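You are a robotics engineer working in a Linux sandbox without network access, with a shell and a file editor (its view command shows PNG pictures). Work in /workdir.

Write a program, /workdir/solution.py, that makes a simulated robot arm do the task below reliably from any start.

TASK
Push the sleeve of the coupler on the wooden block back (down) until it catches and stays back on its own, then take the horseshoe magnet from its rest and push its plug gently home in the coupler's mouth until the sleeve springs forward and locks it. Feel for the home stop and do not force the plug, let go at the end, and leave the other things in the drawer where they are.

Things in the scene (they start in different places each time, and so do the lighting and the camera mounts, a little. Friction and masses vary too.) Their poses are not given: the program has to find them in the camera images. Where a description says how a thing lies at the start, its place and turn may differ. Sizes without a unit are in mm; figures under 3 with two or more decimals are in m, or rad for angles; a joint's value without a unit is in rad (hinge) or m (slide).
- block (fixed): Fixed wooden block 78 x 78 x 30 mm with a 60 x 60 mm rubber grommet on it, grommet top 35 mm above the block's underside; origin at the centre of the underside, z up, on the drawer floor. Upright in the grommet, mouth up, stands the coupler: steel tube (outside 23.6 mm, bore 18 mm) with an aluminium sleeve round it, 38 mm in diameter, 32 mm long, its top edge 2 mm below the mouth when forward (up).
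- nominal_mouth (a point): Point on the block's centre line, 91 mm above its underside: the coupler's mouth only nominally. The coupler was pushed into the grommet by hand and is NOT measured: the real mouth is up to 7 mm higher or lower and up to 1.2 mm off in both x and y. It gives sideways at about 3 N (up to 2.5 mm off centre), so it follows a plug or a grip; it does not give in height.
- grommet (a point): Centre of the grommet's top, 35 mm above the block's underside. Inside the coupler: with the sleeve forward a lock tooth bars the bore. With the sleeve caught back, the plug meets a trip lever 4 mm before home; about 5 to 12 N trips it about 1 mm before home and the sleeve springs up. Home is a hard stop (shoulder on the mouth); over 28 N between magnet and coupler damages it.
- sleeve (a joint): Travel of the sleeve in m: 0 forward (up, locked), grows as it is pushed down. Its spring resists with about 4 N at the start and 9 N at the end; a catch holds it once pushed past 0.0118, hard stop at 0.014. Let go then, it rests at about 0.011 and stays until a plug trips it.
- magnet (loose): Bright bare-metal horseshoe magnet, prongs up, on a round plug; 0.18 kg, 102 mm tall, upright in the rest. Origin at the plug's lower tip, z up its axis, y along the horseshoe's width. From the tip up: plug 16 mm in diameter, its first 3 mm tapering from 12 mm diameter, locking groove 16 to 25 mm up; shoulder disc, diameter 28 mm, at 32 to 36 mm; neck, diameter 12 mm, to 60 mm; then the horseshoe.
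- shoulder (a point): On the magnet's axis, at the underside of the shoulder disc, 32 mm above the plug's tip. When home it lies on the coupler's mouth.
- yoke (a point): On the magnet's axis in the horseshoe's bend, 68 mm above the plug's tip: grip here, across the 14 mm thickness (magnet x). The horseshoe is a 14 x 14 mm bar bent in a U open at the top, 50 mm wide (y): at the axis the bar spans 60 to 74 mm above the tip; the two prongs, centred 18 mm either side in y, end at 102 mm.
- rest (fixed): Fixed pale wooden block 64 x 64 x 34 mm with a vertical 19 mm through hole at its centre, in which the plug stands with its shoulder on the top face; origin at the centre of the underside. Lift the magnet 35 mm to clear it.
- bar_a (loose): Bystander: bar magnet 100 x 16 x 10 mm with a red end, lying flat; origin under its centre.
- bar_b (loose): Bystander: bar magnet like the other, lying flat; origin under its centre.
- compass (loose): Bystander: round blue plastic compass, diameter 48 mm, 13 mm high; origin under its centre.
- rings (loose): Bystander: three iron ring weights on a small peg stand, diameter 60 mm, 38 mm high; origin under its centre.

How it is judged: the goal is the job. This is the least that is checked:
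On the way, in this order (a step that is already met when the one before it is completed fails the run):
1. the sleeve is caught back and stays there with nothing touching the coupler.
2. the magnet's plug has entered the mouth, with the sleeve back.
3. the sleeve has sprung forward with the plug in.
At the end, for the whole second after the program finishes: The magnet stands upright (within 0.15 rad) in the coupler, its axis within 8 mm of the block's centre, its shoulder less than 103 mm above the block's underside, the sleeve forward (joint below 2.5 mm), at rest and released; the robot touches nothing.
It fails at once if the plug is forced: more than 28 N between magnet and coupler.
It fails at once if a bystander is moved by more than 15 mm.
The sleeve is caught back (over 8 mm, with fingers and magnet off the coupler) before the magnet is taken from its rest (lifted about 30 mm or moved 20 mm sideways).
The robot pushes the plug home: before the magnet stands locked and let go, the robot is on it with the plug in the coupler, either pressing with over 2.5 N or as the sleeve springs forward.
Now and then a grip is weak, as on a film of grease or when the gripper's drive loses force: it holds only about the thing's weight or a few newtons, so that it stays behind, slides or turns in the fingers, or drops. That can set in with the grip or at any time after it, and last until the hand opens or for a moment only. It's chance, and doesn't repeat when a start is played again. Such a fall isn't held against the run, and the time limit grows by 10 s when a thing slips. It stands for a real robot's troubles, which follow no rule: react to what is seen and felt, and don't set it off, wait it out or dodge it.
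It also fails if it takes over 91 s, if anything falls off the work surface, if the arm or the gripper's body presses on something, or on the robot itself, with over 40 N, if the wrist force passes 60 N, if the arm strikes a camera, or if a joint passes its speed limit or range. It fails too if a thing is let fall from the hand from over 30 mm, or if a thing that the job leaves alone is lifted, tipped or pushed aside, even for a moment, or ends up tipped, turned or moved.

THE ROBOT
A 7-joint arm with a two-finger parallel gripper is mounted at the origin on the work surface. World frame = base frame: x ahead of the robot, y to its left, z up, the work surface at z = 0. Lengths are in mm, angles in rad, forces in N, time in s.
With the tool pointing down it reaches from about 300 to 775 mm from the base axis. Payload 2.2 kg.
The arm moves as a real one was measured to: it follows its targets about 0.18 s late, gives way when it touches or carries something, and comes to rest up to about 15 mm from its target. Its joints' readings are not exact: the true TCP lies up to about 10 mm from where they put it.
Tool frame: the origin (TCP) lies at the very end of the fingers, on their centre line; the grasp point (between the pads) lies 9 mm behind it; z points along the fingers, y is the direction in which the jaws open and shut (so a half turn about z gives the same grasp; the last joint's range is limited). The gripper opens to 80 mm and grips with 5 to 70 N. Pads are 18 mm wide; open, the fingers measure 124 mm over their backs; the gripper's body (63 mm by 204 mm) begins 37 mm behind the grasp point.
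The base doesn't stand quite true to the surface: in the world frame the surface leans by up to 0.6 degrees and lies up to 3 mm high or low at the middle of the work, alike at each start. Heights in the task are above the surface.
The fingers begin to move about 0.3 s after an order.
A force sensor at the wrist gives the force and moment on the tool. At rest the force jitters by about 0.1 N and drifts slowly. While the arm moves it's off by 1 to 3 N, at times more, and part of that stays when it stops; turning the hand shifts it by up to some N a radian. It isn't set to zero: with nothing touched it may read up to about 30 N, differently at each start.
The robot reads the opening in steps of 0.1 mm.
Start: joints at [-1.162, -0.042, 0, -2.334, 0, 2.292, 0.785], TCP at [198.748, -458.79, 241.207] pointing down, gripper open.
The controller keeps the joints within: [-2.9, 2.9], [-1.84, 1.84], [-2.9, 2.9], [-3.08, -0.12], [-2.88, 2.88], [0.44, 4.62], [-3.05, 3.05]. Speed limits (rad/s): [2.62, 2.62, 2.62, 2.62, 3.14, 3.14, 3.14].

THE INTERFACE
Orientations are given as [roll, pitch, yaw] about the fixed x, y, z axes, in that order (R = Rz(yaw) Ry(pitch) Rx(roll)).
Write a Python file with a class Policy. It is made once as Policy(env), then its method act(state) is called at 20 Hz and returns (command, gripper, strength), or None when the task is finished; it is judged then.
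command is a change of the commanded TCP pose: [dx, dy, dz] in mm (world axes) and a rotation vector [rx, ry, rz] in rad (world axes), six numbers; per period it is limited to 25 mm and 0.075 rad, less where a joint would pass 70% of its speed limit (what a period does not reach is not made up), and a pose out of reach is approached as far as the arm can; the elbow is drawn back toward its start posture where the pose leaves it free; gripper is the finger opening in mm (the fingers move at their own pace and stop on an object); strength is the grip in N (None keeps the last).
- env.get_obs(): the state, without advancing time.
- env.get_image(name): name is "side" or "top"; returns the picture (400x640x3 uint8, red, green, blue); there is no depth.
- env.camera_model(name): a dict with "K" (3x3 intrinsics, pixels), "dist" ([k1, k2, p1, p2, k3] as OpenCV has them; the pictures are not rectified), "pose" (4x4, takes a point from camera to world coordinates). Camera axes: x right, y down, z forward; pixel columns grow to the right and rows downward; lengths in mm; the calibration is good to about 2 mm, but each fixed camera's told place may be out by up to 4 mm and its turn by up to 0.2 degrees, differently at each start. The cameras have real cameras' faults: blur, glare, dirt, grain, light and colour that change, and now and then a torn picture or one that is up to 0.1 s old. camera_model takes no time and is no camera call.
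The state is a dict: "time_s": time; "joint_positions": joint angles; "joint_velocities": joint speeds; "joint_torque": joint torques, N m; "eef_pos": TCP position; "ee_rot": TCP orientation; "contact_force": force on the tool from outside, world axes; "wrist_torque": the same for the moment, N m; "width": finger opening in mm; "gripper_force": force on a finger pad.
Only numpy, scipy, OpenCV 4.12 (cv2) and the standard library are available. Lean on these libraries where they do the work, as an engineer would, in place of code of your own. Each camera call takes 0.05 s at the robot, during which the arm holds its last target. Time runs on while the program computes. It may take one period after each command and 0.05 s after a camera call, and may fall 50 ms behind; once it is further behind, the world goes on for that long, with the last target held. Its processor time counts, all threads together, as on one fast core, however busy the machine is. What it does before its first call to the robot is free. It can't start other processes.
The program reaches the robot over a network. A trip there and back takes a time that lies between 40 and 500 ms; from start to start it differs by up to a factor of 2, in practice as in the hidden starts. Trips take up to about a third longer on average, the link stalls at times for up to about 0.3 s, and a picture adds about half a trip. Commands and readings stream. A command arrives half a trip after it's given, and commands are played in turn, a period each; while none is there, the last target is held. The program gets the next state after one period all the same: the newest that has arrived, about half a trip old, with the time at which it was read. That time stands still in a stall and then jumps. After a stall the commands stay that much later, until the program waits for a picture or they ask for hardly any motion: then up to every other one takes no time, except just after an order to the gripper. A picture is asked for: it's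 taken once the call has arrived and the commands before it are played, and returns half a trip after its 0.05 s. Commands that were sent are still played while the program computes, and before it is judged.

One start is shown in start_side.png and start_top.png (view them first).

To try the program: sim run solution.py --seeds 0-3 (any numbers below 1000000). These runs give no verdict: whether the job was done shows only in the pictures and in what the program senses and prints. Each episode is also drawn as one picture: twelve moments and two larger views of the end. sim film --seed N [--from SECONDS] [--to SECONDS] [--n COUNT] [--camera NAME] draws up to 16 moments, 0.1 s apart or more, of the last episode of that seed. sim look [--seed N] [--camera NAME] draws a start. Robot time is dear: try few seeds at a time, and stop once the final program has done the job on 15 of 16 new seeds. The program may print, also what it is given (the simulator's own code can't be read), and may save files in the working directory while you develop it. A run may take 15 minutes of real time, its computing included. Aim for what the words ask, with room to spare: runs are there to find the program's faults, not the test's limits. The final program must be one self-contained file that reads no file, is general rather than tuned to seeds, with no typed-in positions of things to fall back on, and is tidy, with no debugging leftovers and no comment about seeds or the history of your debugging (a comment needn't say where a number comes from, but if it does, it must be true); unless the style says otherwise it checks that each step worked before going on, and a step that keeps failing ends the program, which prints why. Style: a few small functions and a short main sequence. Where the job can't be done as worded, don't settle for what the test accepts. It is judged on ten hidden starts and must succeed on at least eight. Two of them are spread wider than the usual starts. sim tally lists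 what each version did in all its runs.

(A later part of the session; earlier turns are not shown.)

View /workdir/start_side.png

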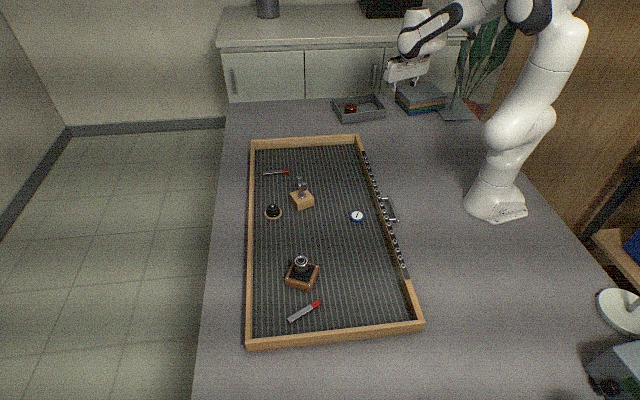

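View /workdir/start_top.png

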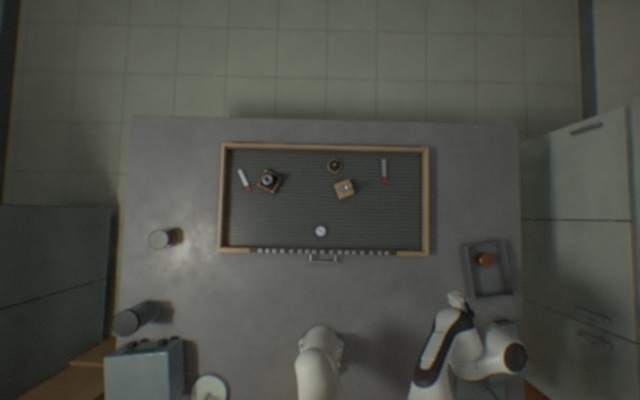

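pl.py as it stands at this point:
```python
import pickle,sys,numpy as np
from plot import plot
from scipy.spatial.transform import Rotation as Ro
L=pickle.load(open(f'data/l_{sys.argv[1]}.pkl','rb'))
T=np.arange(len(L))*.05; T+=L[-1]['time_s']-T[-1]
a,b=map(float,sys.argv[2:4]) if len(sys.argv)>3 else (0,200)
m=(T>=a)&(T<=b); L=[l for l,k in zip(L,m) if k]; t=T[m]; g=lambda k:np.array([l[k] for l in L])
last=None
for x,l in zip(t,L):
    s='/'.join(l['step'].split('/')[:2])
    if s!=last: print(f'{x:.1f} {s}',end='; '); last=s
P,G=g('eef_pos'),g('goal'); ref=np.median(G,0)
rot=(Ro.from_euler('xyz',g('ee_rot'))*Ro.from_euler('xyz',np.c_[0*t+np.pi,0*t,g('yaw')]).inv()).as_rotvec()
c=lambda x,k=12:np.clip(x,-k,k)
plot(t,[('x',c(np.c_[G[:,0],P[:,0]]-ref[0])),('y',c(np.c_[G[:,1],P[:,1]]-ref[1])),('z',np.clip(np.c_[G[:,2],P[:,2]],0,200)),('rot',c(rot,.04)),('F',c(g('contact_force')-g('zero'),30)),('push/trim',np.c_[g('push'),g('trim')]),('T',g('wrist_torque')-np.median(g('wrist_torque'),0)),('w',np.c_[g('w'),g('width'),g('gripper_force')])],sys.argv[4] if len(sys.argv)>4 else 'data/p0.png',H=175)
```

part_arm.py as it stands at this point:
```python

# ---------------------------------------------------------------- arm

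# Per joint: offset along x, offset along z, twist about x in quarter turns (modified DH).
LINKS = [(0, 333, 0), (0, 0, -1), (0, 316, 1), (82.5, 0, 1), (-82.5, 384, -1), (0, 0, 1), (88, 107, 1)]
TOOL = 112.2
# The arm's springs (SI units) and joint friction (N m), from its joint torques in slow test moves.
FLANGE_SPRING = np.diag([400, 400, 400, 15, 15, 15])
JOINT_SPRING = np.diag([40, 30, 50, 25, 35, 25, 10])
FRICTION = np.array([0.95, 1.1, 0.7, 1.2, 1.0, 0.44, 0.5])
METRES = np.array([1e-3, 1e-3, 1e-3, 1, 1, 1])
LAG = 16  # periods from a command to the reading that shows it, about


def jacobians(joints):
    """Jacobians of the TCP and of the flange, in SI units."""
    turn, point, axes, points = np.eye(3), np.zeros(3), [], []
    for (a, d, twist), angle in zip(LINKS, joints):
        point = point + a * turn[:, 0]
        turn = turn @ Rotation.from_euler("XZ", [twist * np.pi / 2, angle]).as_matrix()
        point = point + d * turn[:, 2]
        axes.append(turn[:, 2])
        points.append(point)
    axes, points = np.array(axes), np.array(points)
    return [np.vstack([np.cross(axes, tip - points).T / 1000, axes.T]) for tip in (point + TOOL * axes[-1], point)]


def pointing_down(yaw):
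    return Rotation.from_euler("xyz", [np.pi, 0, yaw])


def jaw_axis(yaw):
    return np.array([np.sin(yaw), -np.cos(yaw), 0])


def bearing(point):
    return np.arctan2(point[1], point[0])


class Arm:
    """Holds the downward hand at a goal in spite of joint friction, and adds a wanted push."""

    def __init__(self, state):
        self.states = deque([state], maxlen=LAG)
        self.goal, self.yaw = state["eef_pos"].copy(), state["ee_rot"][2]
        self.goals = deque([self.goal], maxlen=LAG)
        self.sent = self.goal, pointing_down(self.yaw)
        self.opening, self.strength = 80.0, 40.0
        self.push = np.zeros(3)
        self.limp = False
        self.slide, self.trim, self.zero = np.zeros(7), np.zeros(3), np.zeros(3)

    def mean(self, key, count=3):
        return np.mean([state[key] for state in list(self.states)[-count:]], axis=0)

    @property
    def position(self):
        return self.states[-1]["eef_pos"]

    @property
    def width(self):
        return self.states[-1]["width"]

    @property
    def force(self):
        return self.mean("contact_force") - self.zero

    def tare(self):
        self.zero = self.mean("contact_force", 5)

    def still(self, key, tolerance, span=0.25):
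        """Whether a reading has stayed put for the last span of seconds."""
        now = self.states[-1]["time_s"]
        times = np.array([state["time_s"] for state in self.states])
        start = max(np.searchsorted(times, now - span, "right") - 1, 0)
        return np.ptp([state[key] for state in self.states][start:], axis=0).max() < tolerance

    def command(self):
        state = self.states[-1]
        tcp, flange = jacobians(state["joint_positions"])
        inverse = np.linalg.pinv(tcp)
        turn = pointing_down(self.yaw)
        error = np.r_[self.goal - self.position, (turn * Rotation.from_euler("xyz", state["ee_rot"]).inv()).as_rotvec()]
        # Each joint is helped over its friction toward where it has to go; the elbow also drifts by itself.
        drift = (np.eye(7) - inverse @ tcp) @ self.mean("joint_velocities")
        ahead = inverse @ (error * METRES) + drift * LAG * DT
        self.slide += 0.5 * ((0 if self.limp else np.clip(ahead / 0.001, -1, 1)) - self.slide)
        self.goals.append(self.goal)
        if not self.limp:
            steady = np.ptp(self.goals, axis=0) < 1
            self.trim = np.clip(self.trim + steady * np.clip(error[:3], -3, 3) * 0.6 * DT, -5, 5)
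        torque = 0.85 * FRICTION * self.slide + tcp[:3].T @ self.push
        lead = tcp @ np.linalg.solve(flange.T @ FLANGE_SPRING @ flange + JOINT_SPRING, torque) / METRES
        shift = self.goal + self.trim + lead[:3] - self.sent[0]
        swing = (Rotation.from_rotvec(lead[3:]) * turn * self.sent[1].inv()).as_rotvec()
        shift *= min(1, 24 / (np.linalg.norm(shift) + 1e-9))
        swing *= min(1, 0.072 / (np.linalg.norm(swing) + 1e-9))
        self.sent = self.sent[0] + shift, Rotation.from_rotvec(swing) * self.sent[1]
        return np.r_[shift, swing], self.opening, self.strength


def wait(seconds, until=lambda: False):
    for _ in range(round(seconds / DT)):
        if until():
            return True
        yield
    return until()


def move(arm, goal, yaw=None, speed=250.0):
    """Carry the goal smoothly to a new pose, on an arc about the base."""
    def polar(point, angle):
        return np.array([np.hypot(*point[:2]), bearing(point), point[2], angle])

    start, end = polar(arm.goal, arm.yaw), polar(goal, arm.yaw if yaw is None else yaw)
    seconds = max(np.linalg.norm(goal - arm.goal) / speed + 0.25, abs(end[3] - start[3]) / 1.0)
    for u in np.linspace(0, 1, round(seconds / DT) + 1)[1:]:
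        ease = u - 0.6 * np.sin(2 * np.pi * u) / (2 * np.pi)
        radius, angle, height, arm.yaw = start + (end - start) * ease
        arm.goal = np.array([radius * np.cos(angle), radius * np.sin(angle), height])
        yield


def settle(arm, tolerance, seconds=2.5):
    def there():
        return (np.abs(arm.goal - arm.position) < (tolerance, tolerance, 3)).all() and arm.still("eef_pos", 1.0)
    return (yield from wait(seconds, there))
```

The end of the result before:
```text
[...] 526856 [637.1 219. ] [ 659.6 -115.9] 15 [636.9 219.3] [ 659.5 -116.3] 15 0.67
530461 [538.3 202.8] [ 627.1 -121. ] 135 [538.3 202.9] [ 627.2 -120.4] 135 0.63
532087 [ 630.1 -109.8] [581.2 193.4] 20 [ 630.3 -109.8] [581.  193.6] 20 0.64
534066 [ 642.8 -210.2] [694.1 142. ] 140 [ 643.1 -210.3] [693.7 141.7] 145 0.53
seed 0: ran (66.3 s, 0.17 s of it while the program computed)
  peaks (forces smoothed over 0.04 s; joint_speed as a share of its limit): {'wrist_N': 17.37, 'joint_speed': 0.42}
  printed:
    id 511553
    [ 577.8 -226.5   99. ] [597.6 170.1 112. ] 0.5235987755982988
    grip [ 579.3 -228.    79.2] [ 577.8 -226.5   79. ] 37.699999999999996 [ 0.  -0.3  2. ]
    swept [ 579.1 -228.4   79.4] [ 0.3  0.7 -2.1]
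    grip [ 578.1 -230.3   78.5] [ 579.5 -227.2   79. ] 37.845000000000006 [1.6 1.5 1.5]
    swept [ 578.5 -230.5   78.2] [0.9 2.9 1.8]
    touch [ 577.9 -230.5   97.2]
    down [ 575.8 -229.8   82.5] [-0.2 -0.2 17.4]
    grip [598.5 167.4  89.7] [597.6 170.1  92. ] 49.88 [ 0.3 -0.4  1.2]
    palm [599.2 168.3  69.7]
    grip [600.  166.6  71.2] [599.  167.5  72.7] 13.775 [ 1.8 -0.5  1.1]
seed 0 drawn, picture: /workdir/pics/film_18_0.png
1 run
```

```bash
cd /workdir; python3 pl.py 511553 4 39; python3 pl.py 511553 39 70 data/p1.png
```

View /workdir/data/p0.png

View /workdir/data/p1.png

View /workdir/pics/film_18_0.png

```text
4.0 settle/wait; 4.6 move; 6.0 settle/wait; 6.5 wait; 9.7 ; 14.7 wait; 16.9 move; 18.5 wait; 21.7 ; 26.7 wait; 28.9 move; 29.6 wait; 30.6 settle/wait; 30.6 ; 37.2 move; 39.0 move; 41.7 settle/wait; 42.9 move; 44.0 settle/wait; 45.5 wait; 47.7 ; 52.7 wait; 54.9 move; 56.5 settle/wait; 56.7 ; 58.9 wait; 62.1 move; 62.7 wait; 64.7 ;
```

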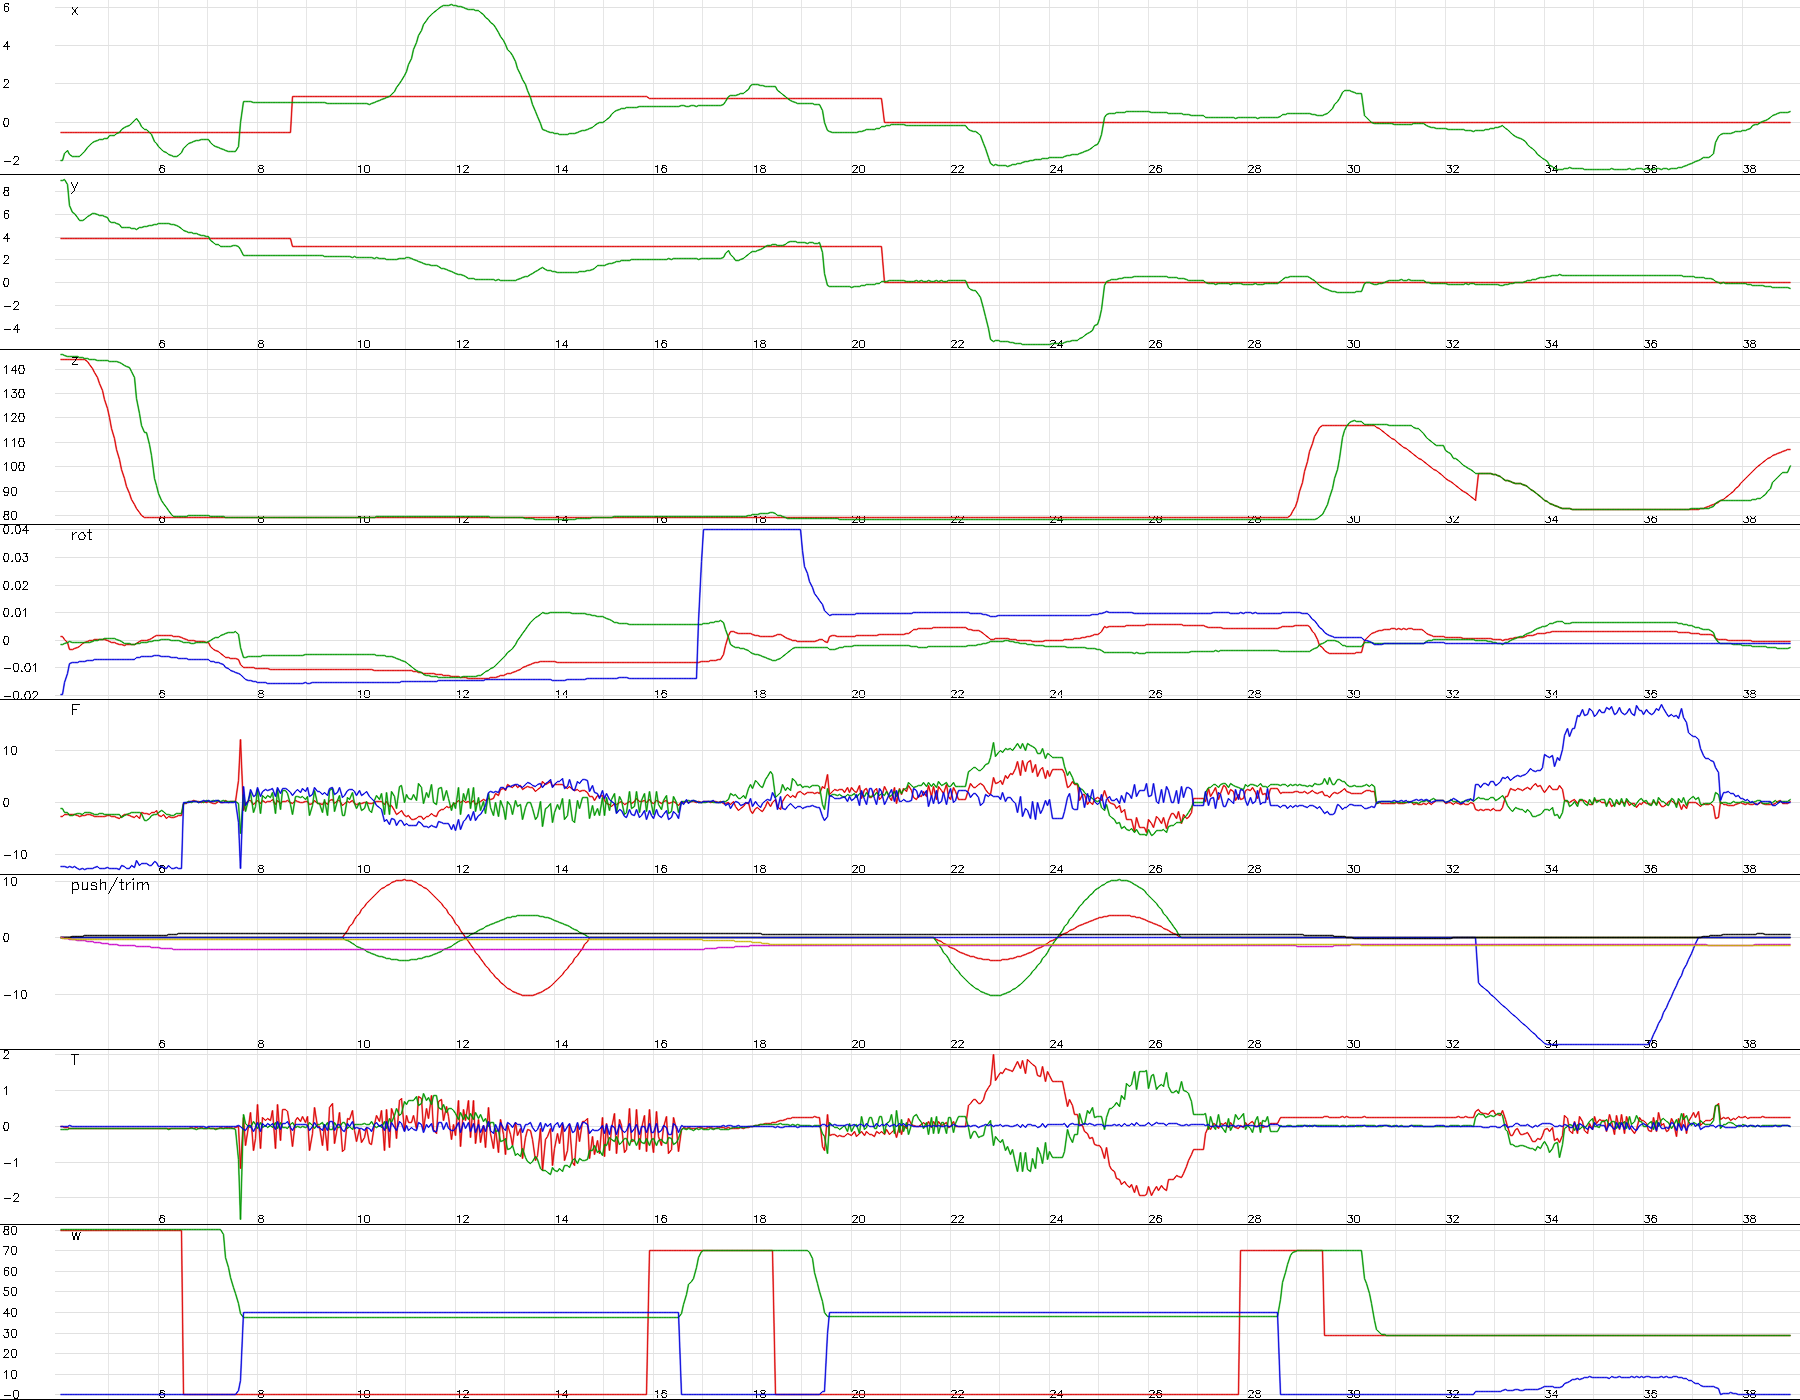

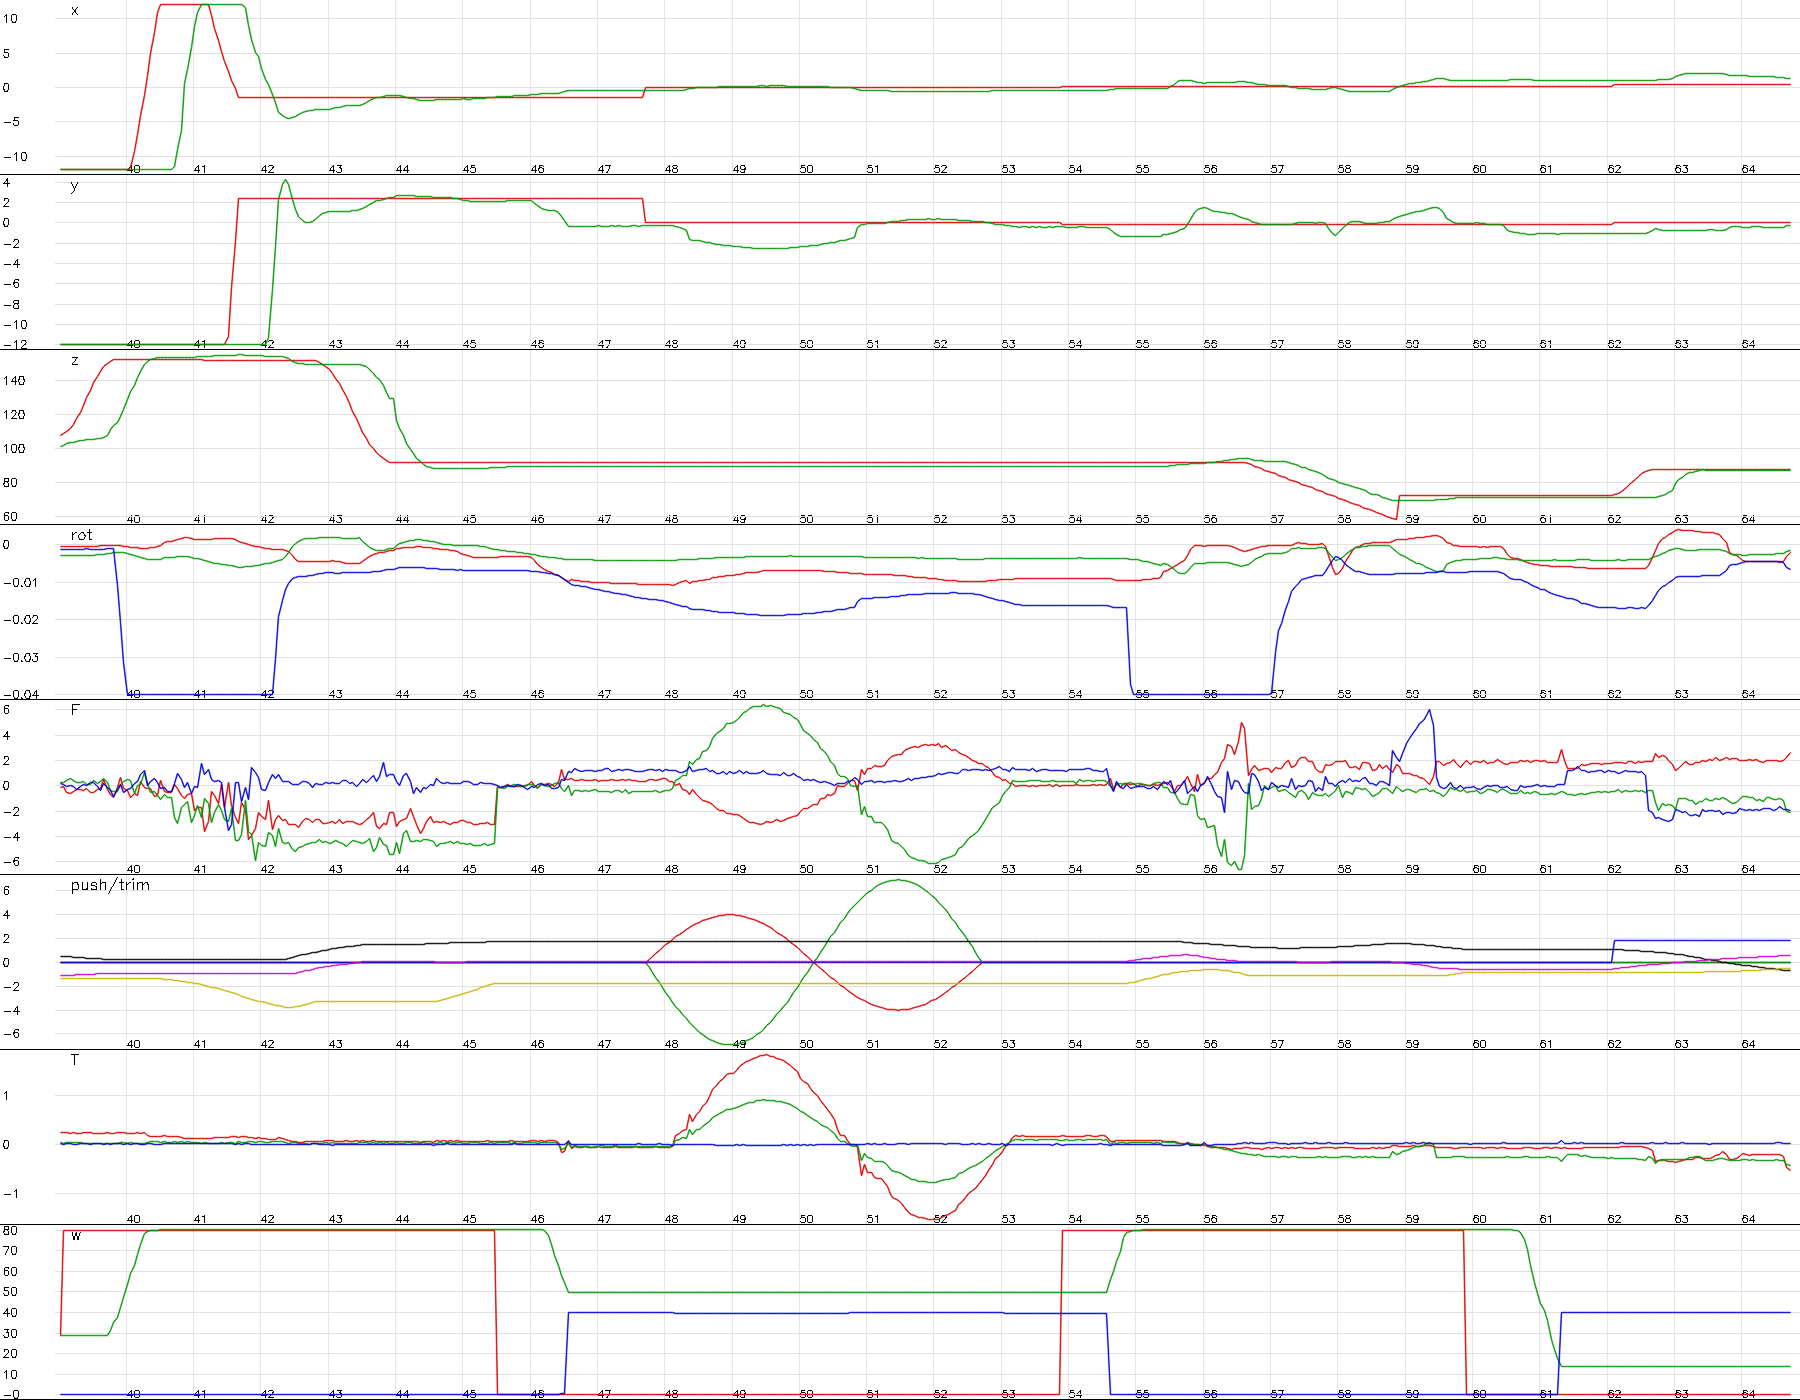

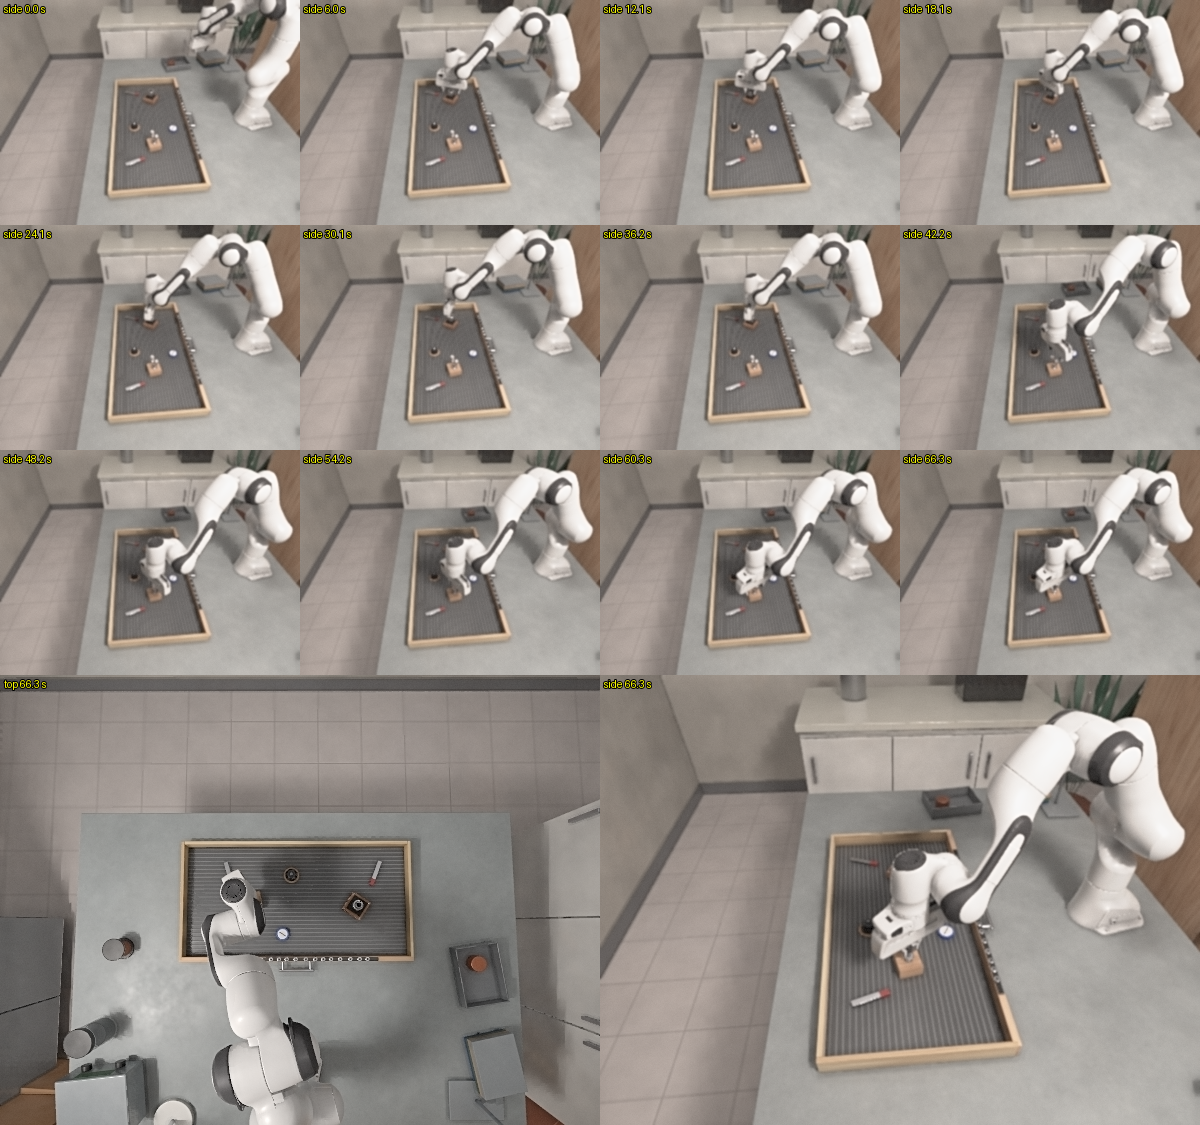

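```bash
cd /workdir; python3 - <<'E'
s=open('part_arm.py').read()
s=s.replace('''        self.limp = False
''','''        self.limp = self.pressing = False
''')
s=s.replace('''        if not self.limp:
            steady = np.ptp(self.goals, axis=0) < 1
''','''        if not (self.limp or self.pressing) and np.ptp(self.goals, axis=0)[:2].max() < 1:
            steady = np.ptp(self.goals, axis=0) < 1
''')
s=s.replace('''    @property
    def width(self):''','''    @property
    def turn(self):
        return Rotation.from_euler("xyz", self.states[-1]["ee_rot"])

    @property
    def width(self):''')
s=s.replace('''(turn * Rotation.from_euler("xyz", state["ee_rot"]).inv())''','(turn * self.turn.inv())')
s=s[:s.index('def settle')]+'''def settle(arm, tolerance, seconds=2.5):
    """Wait for the hand to come to rest at its goal, and zero the force there."""
    def there():
        turned = (pointing_down(arm.yaw) * arm.turn.inv()).magnitude() < 0.04
        return turned and (np.abs(arm.goal - arm.position) < (tolerance, tolerance, 4)).all() and arm.still("eef_pos", 1)

    yield from wait(seconds, there)
    if np.linalg.norm(arm.goal - arm.position) > 12:
        raise Failed("the hand is held up on its way")
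    arm.tare()


def at_height(point, height):
    return np.r_[point[:2], height]


def feel_down(arm, lowest, speed=15.0):
    """Sink until something is touched; returns the height of the touch, or None."""
    for _ in range(round((arm.goal[2] - lowest) / speed / DT) + LAG):
        if arm.force[2] > 2.5:
            arm.goal = at_height(arm.goal, arm.position[2])
            return arm.position[2]
        arm.goal = at_height(arm.goal, max(arm.goal[2] - speed * DT, lowest))
        yield
    return None


def press(arm, force, guided=False, travel=45.0):
    """Lean down with a set force until the hand stands still; a guided hand also yields sideways."""
    start, arm.pressing = arm.position[2], True
    for tick in range(round(6 / DT)):
        arm.goal = at_height(arm.position if guided else arm.goal, arm.position[2] - 1.5)
        arm.push = -UP * min(force, max(-arm.push[2], 5) + 10 * DT)
        stopped = arm.force[2] > force - 3 and arm.still("eef_pos", 0.4, 0.4)
        if (stopped and tick > LAG) or start - arm.position[2] > travel:
            break
        yield
    return arm.position[2]


def ease_off(arm):
    arm.push, arm.pressing, arm.goal = np.zeros(3), False, at_height(arm.goal, arm.position[2])


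def open_hand(arm, opening=80.0):
    arm.opening = opening
    yield from wait(0.6)
    arm.limp = False


def grip(arm, width, slack, what, strength=40.0):
    """Close on a thing that cannot run away, which draws the hand onto its centre along the jaws."""
    for _ in range(3):
        arm.limp, arm.opening, arm.strength = True, 0.0, strength
        yield from wait(1.0)
        yield from wait(1.5, lambda: arm.width < width + slack and arm.still("width", 0.3) and arm.still("eef_pos", 0.4))
        jaws = jaw_axis(arm.yaw)
        arm.goal = arm.goal + jaws * ((arm.position - arm.goal) @ jaws)
        if abs(arm.width - width) < slack and arm.mean("gripper_force") > strength / 2:
            return
        found = arm.width
        yield from open_hand(arm)
    raise Failed(f"no firm grip on {what}: the fingers stop at {found:.1f} mm")

'''
open('part_arm.py','w').write(s)
E
cat > part_job.py <<'E'

# ---------------------------------------------------------------- the job

STROKE = 14.0  # of the sleeve, to its hard stop
SHOULDER = 32.0  # above the plug's tip
PALM = 56.0  # TCP above the plug's tip when the gripper's body meets the prongs
WEIGHT = 1.8
# Places to try for the mouth, along the pads and along the jaws.
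SEARCH = [(0, 0), (4, 0), (-4, 0), (0, 4), (0, -4), (8, 0), (-8, 0)]


def centre_on_sleeve(arm, seen):
    """Grip the sleeve from two sides; returns the coupler's axis as the arm reads it."""
    yield from move(arm, seen + 40 * UP, bearing(seen) + np.pi / 2, speed=320)
    yield from settle(arm, 4)
    yield from move(arm, seen - 22 * UP, speed=90)
    for yaw in (arm.yaw, arm.yaw - np.pi / 2):
        yield from move(arm, arm.goal, yaw)
        yield from settle(arm, 1.5)
        yield from grip(arm, 37, 2.5, "the sleeve", 30)
        yield from open_hand(arm)
    return arm.goal


def cock_sleeve(arm, seen):
    """Push the sleeve down with a fingertip each side of the tube; returns the mouth."""
    for _ in range(3):
        axis = yield from centre_on_sleeve(arm, seen)
        yield from move(arm, at_height(axis, seen[2] + 20), speed=90)
        arm.opening = 29.0
        yield from wait(0.6)
        yield from settle(arm, 1.0)
        touch = yield from feel_down(arm, seen[2] - 35)
        stop = yield from press(arm, 15, travel=20)
        print('sleeve',axis,touch,arm.position,arm.force)
        reached = touch is not None and touch - stop > STROKE - 4 and arm.force[2] > 11
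        ease_off(arm)
        yield from move(arm, at_height(axis, stop + 8), speed=20)
        yield from wait(2.0, lambda: arm.position[2] > stop + 5.5 and arm.still("eef_pos", 1))
        print('caught?',arm.position,arm.force)
        caught = arm.force[2] < 2.5
        yield from move(arm, at_height(axis, seen[2] + 50), speed=120)
        arm.opening = 80.0
        if reached and caught:
            return at_height(axis, stop + STROKE + 2)
    raise Failed("the sleeve does not stay back")


def holding(arm):
    return 12.5 < arm.width < 15.5


def grip_yoke(arm, lowest):
    """Find the prongs' top with the gripper's body and grip the yoke; returns the height of the plug's tip."""
    touch = yield from feel_down(arm, lowest, speed=18)
    if touch is None:
        raise Failed("the magnet is not under the hand")
    arm.goal = arm.goal + 2.5 * UP
    yield from grip(arm, 14, 1.2, "the yoke", 60)
    return touch - PALM


def take_magnet(arm, prongs, yaw):
    """Centre on the prongs, grip the yoke and lift; returns the plug's tip in the tool frame."""
    yaw = bearing(prongs) + (yaw - bearing(prongs) + np.pi / 2) % np.pi - np.pi / 2
    for _ in range(3):
        yield from move(arm, prongs + 35 * UP, yaw)
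        yield from settle(arm, 4)
        yield from move(arm, prongs - 19 * UP, speed=90)
        yield from settle(arm, 1.5)
        yield from grip(arm, 50, 1.5, "the prongs", 30)
        plug = arm.position + arm.turn.apply([0, 0, 52])
        print('prongs',prongs,arm.position,plug,arm.width)
        yield from open_hand(arm)
        yield from move(arm, at_height(plug, arm.goal[2] - 8), yaw + np.pi / 2)
        yield from settle(arm, 1.0)
        height = yield from grip_yoke(arm, prongs[2] - 65)
        tip = arm.turn.inv().apply(at_height(plug, height) - arm.position) * (1, 0, 1)
        print('yoke',height,arm.position,tip,arm.width,arm.force)
        arm.limp, arm.push = False, WEIGHT * UP
        yield from move(arm, arm.goal + 25 * UP, speed=50)
        yield from wait(1.5, lambda: arm.goal[2] - arm.position[2] < 3)
        print('lifted',arm.position,arm.width,arm.force)
        if holding(arm):
            return tip
        print("The magnet stayed behind; taking it again.")
        arm.push = np.zeros(3)
        yield from open_hand(arm)
    raise Failed("the magnet keeps slipping from the fingers")


def enter_mouth(arm, mouth, tip):
    """Carry the magnet over and lower its plug into the bore, down to the trip lever."""
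    yaw = arm.yaw + bearing(mouth) - bearing(arm.goal)
    turn = pointing_down(yaw)
    entry = mouth - turn.apply(tip)
    yield from move(arm, at_height(arm.goal, entry[2] + 25), speed=150)
    yield from move(arm, entry + 25 * UP, yaw)
    for shift in SEARCH:
        aim = entry + turn.apply([*shift, 0])
        yield from move(arm, aim + 8 * UP, speed=40)
        yield from settle(arm, 0.7)
        print('above',aim,arm.position,arm.width)
        if not holding(arm):
            raise Failed("the magnet has dropped from the hand")
        touch = yield from feel_down(arm, entry[2] - SHOULDER - 12)
        print('touch',arm.position-entry,arm.force)
        if arm.position[2] > entry[2] - 17:
            yield from press(arm, 8, guided=True, travel=20)
            print('rim',arm.position-entry,arm.force)
        if arm.position[2] < entry[2] - 17:
            return entry[2] - SHOULDER
        ease_off(arm)
        arm.push = WEIGHT * UP
        yield from move(arm, at_height(arm.goal, entry[2] + 8), speed=40)
    raise Failed("the plug does not find the mouth")


def locked(arm):
    """Tug gently: a locked plug holds the hand down."""
    home = arm.position[2]
    arm.goal, arm.push = arm.position + 1.5 * UP, 7 * UP
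    yield from wait(1.0)
    yield from wait(1.0, lambda: arm.force[2] < -3 and arm.still("eef_pos", 0.4))
    print('tug',arm.position[2]-home,arm.force)
    return arm.force[2] < -2.5 and arm.position[2] < home + 5


def push_home(arm, home):
    for force in (14, 17, 18):
        if not holding(arm):
            yield from open_hand(arm)
            yield from grip_yoke(arm, home - 12)
            arm.limp = False
        stop = yield from press(arm, force, guided=True)
        print('home',stop-home,arm.position,arm.force,arm.width)
        held = yield from locked(arm)
        ease_off(arm)
        if held:
            return
    raise Failed("the plug does not lock")


def let_go(arm):
    arm.limp = True
    yield from open_hand(arm)
    if not (yield from wait(2.0, lambda: arm.width > 60)):
        raise Failed("the hand does not open")
    yield from move(arm, arm.goal + 80 * UP, speed=100)
    yield from settle(arm, 5)


def job(env, arm):
    seen, prongs, yaw = look(env)
    print(seen,prongs,yaw)
    mouth = yield from cock_sleeve(arm, seen)
    tip = yield from take_magnet(arm, prongs + at_height(mouth - seen, 0), yaw)
    home = yield from enter_mouth(arm, mouth, tip)
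    yield from push_home(arm, home)
    yield from let_go(arm)
    print("The plug is home and locked.")


class Policy:
    def __init__(self, env):
        self.env, self.arm, self.steps = env, None, None

    def act(self, state):
        if self.arm is None:
            self.arm = Arm(state)
            self.steps = job(self.env, self.arm)
        self.arm.states.append(state)
        try:
            next(self.steps)
        except StopIteration:
            return None
        except Failed as reason:
            print(f"Stopped: {reason}.")
            return None
        return self.arm.command()
E
cat part_vision.py part_arm.py part_job.py dbg.py > t.py; sim run t.py --seeds 1-2
```

```text
seed 1: ran (53.68 s, 0.7 s of it while the program computed)
  peaks (forces smoothed over 0.04 s; joint_speed as a share of its limit): {'wrist_N': 18.56, 'joint_speed': 0.42}
  printed:
    id 495541
    [511.7  41.2  99. ] [ 532.9 -200.7  112. ] 2.9670597283903604
    sleeve [516.5  37.4  77. ] 105.20945036016249 [517.5  36.3  90.7] [-1.2 -0.9 17.3]
    caught? [516.9  38.   97.2] [-0.   0.2  0.2]
    prongs [ 537.7 -204.4  112. ] [ 538.  -205.5   92.4] [ 538.2 -205.4   40.4] 49.735
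    yoke 15.349211956563124 [ 540.5 -207.    71.6] [ 1.6 -0.  56.2] 13.629999999999999 [-0.7  0.1  1. ]
    lifted [ 541.4 -207.3   96.9] 13.629999999999999 [-1.6 -0.6 -2.1]
    above [516.9  35.9 162.9] [517.5  35.2 170.2] 13.629999999999999
    touch [  1.1   0.4 -27.9] [-0.1  0.   2.5]
    home -0.27466583288978086 [518.5  35.9 130.6] [ 0.8  0.  11.1] 13.629999999999999
    tug 2.360849959074727 [ 1.   0.4 -4.9]
    The plug is home and locked.
seed 2: ran (54.88 s, 0.78 s of it while the program computed)
  peaks (forces smoothed over 0.04 s; joint_speed as a share of its limit): {'wrist_N': 17.81, 'joint_speed': 0.42}
  printed:
    id 505036
    [544.9 -93.5  99. ] [581.5 272.3 112. ] 2.792526803190927
    sleeve [544.5 -96.7  77. ] 104.68963517188168 [544.5 -96.8  90.2] [-1.1  0.8 16.6]
    caught? [545.2 -97.4  97.5] [ 0.  -0.2 -0.1]
    prongs [581.2 269.1 112. ] [581.9 269.   93.3] [582.1 268.8  41.3] 50.025
    yoke 13.289807952287148 [585.2 267.7  69.7] [-0.1 -0.  56.3] 13.629999999999999 [-0.4  0.5  0.6]
    lifted [586.9 269.4  94.9] 13.629999999999999 [-0.4 -0.1 -2.5]
    above [544.6 -96.7 162.5] [545.  -96.  169.9] 13.629999999999999
    touch [  1.   -0.4 -28.1] [-0.8  0.1  3.1]
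    home -0.5211540296469082 [544.9 -96.8 130. ] [ 0.1 -0.1 11.7] 13.629999999999999
    tug 4.292889666976265 [ 0.4  0.  -6. ]
    The plug is home and locked.
seed 1 drawn, picture: /workdir/pics/film_20_1.png
seed 2 drawn, picture: /workdir/pics/film_20_2.png
2 run
```

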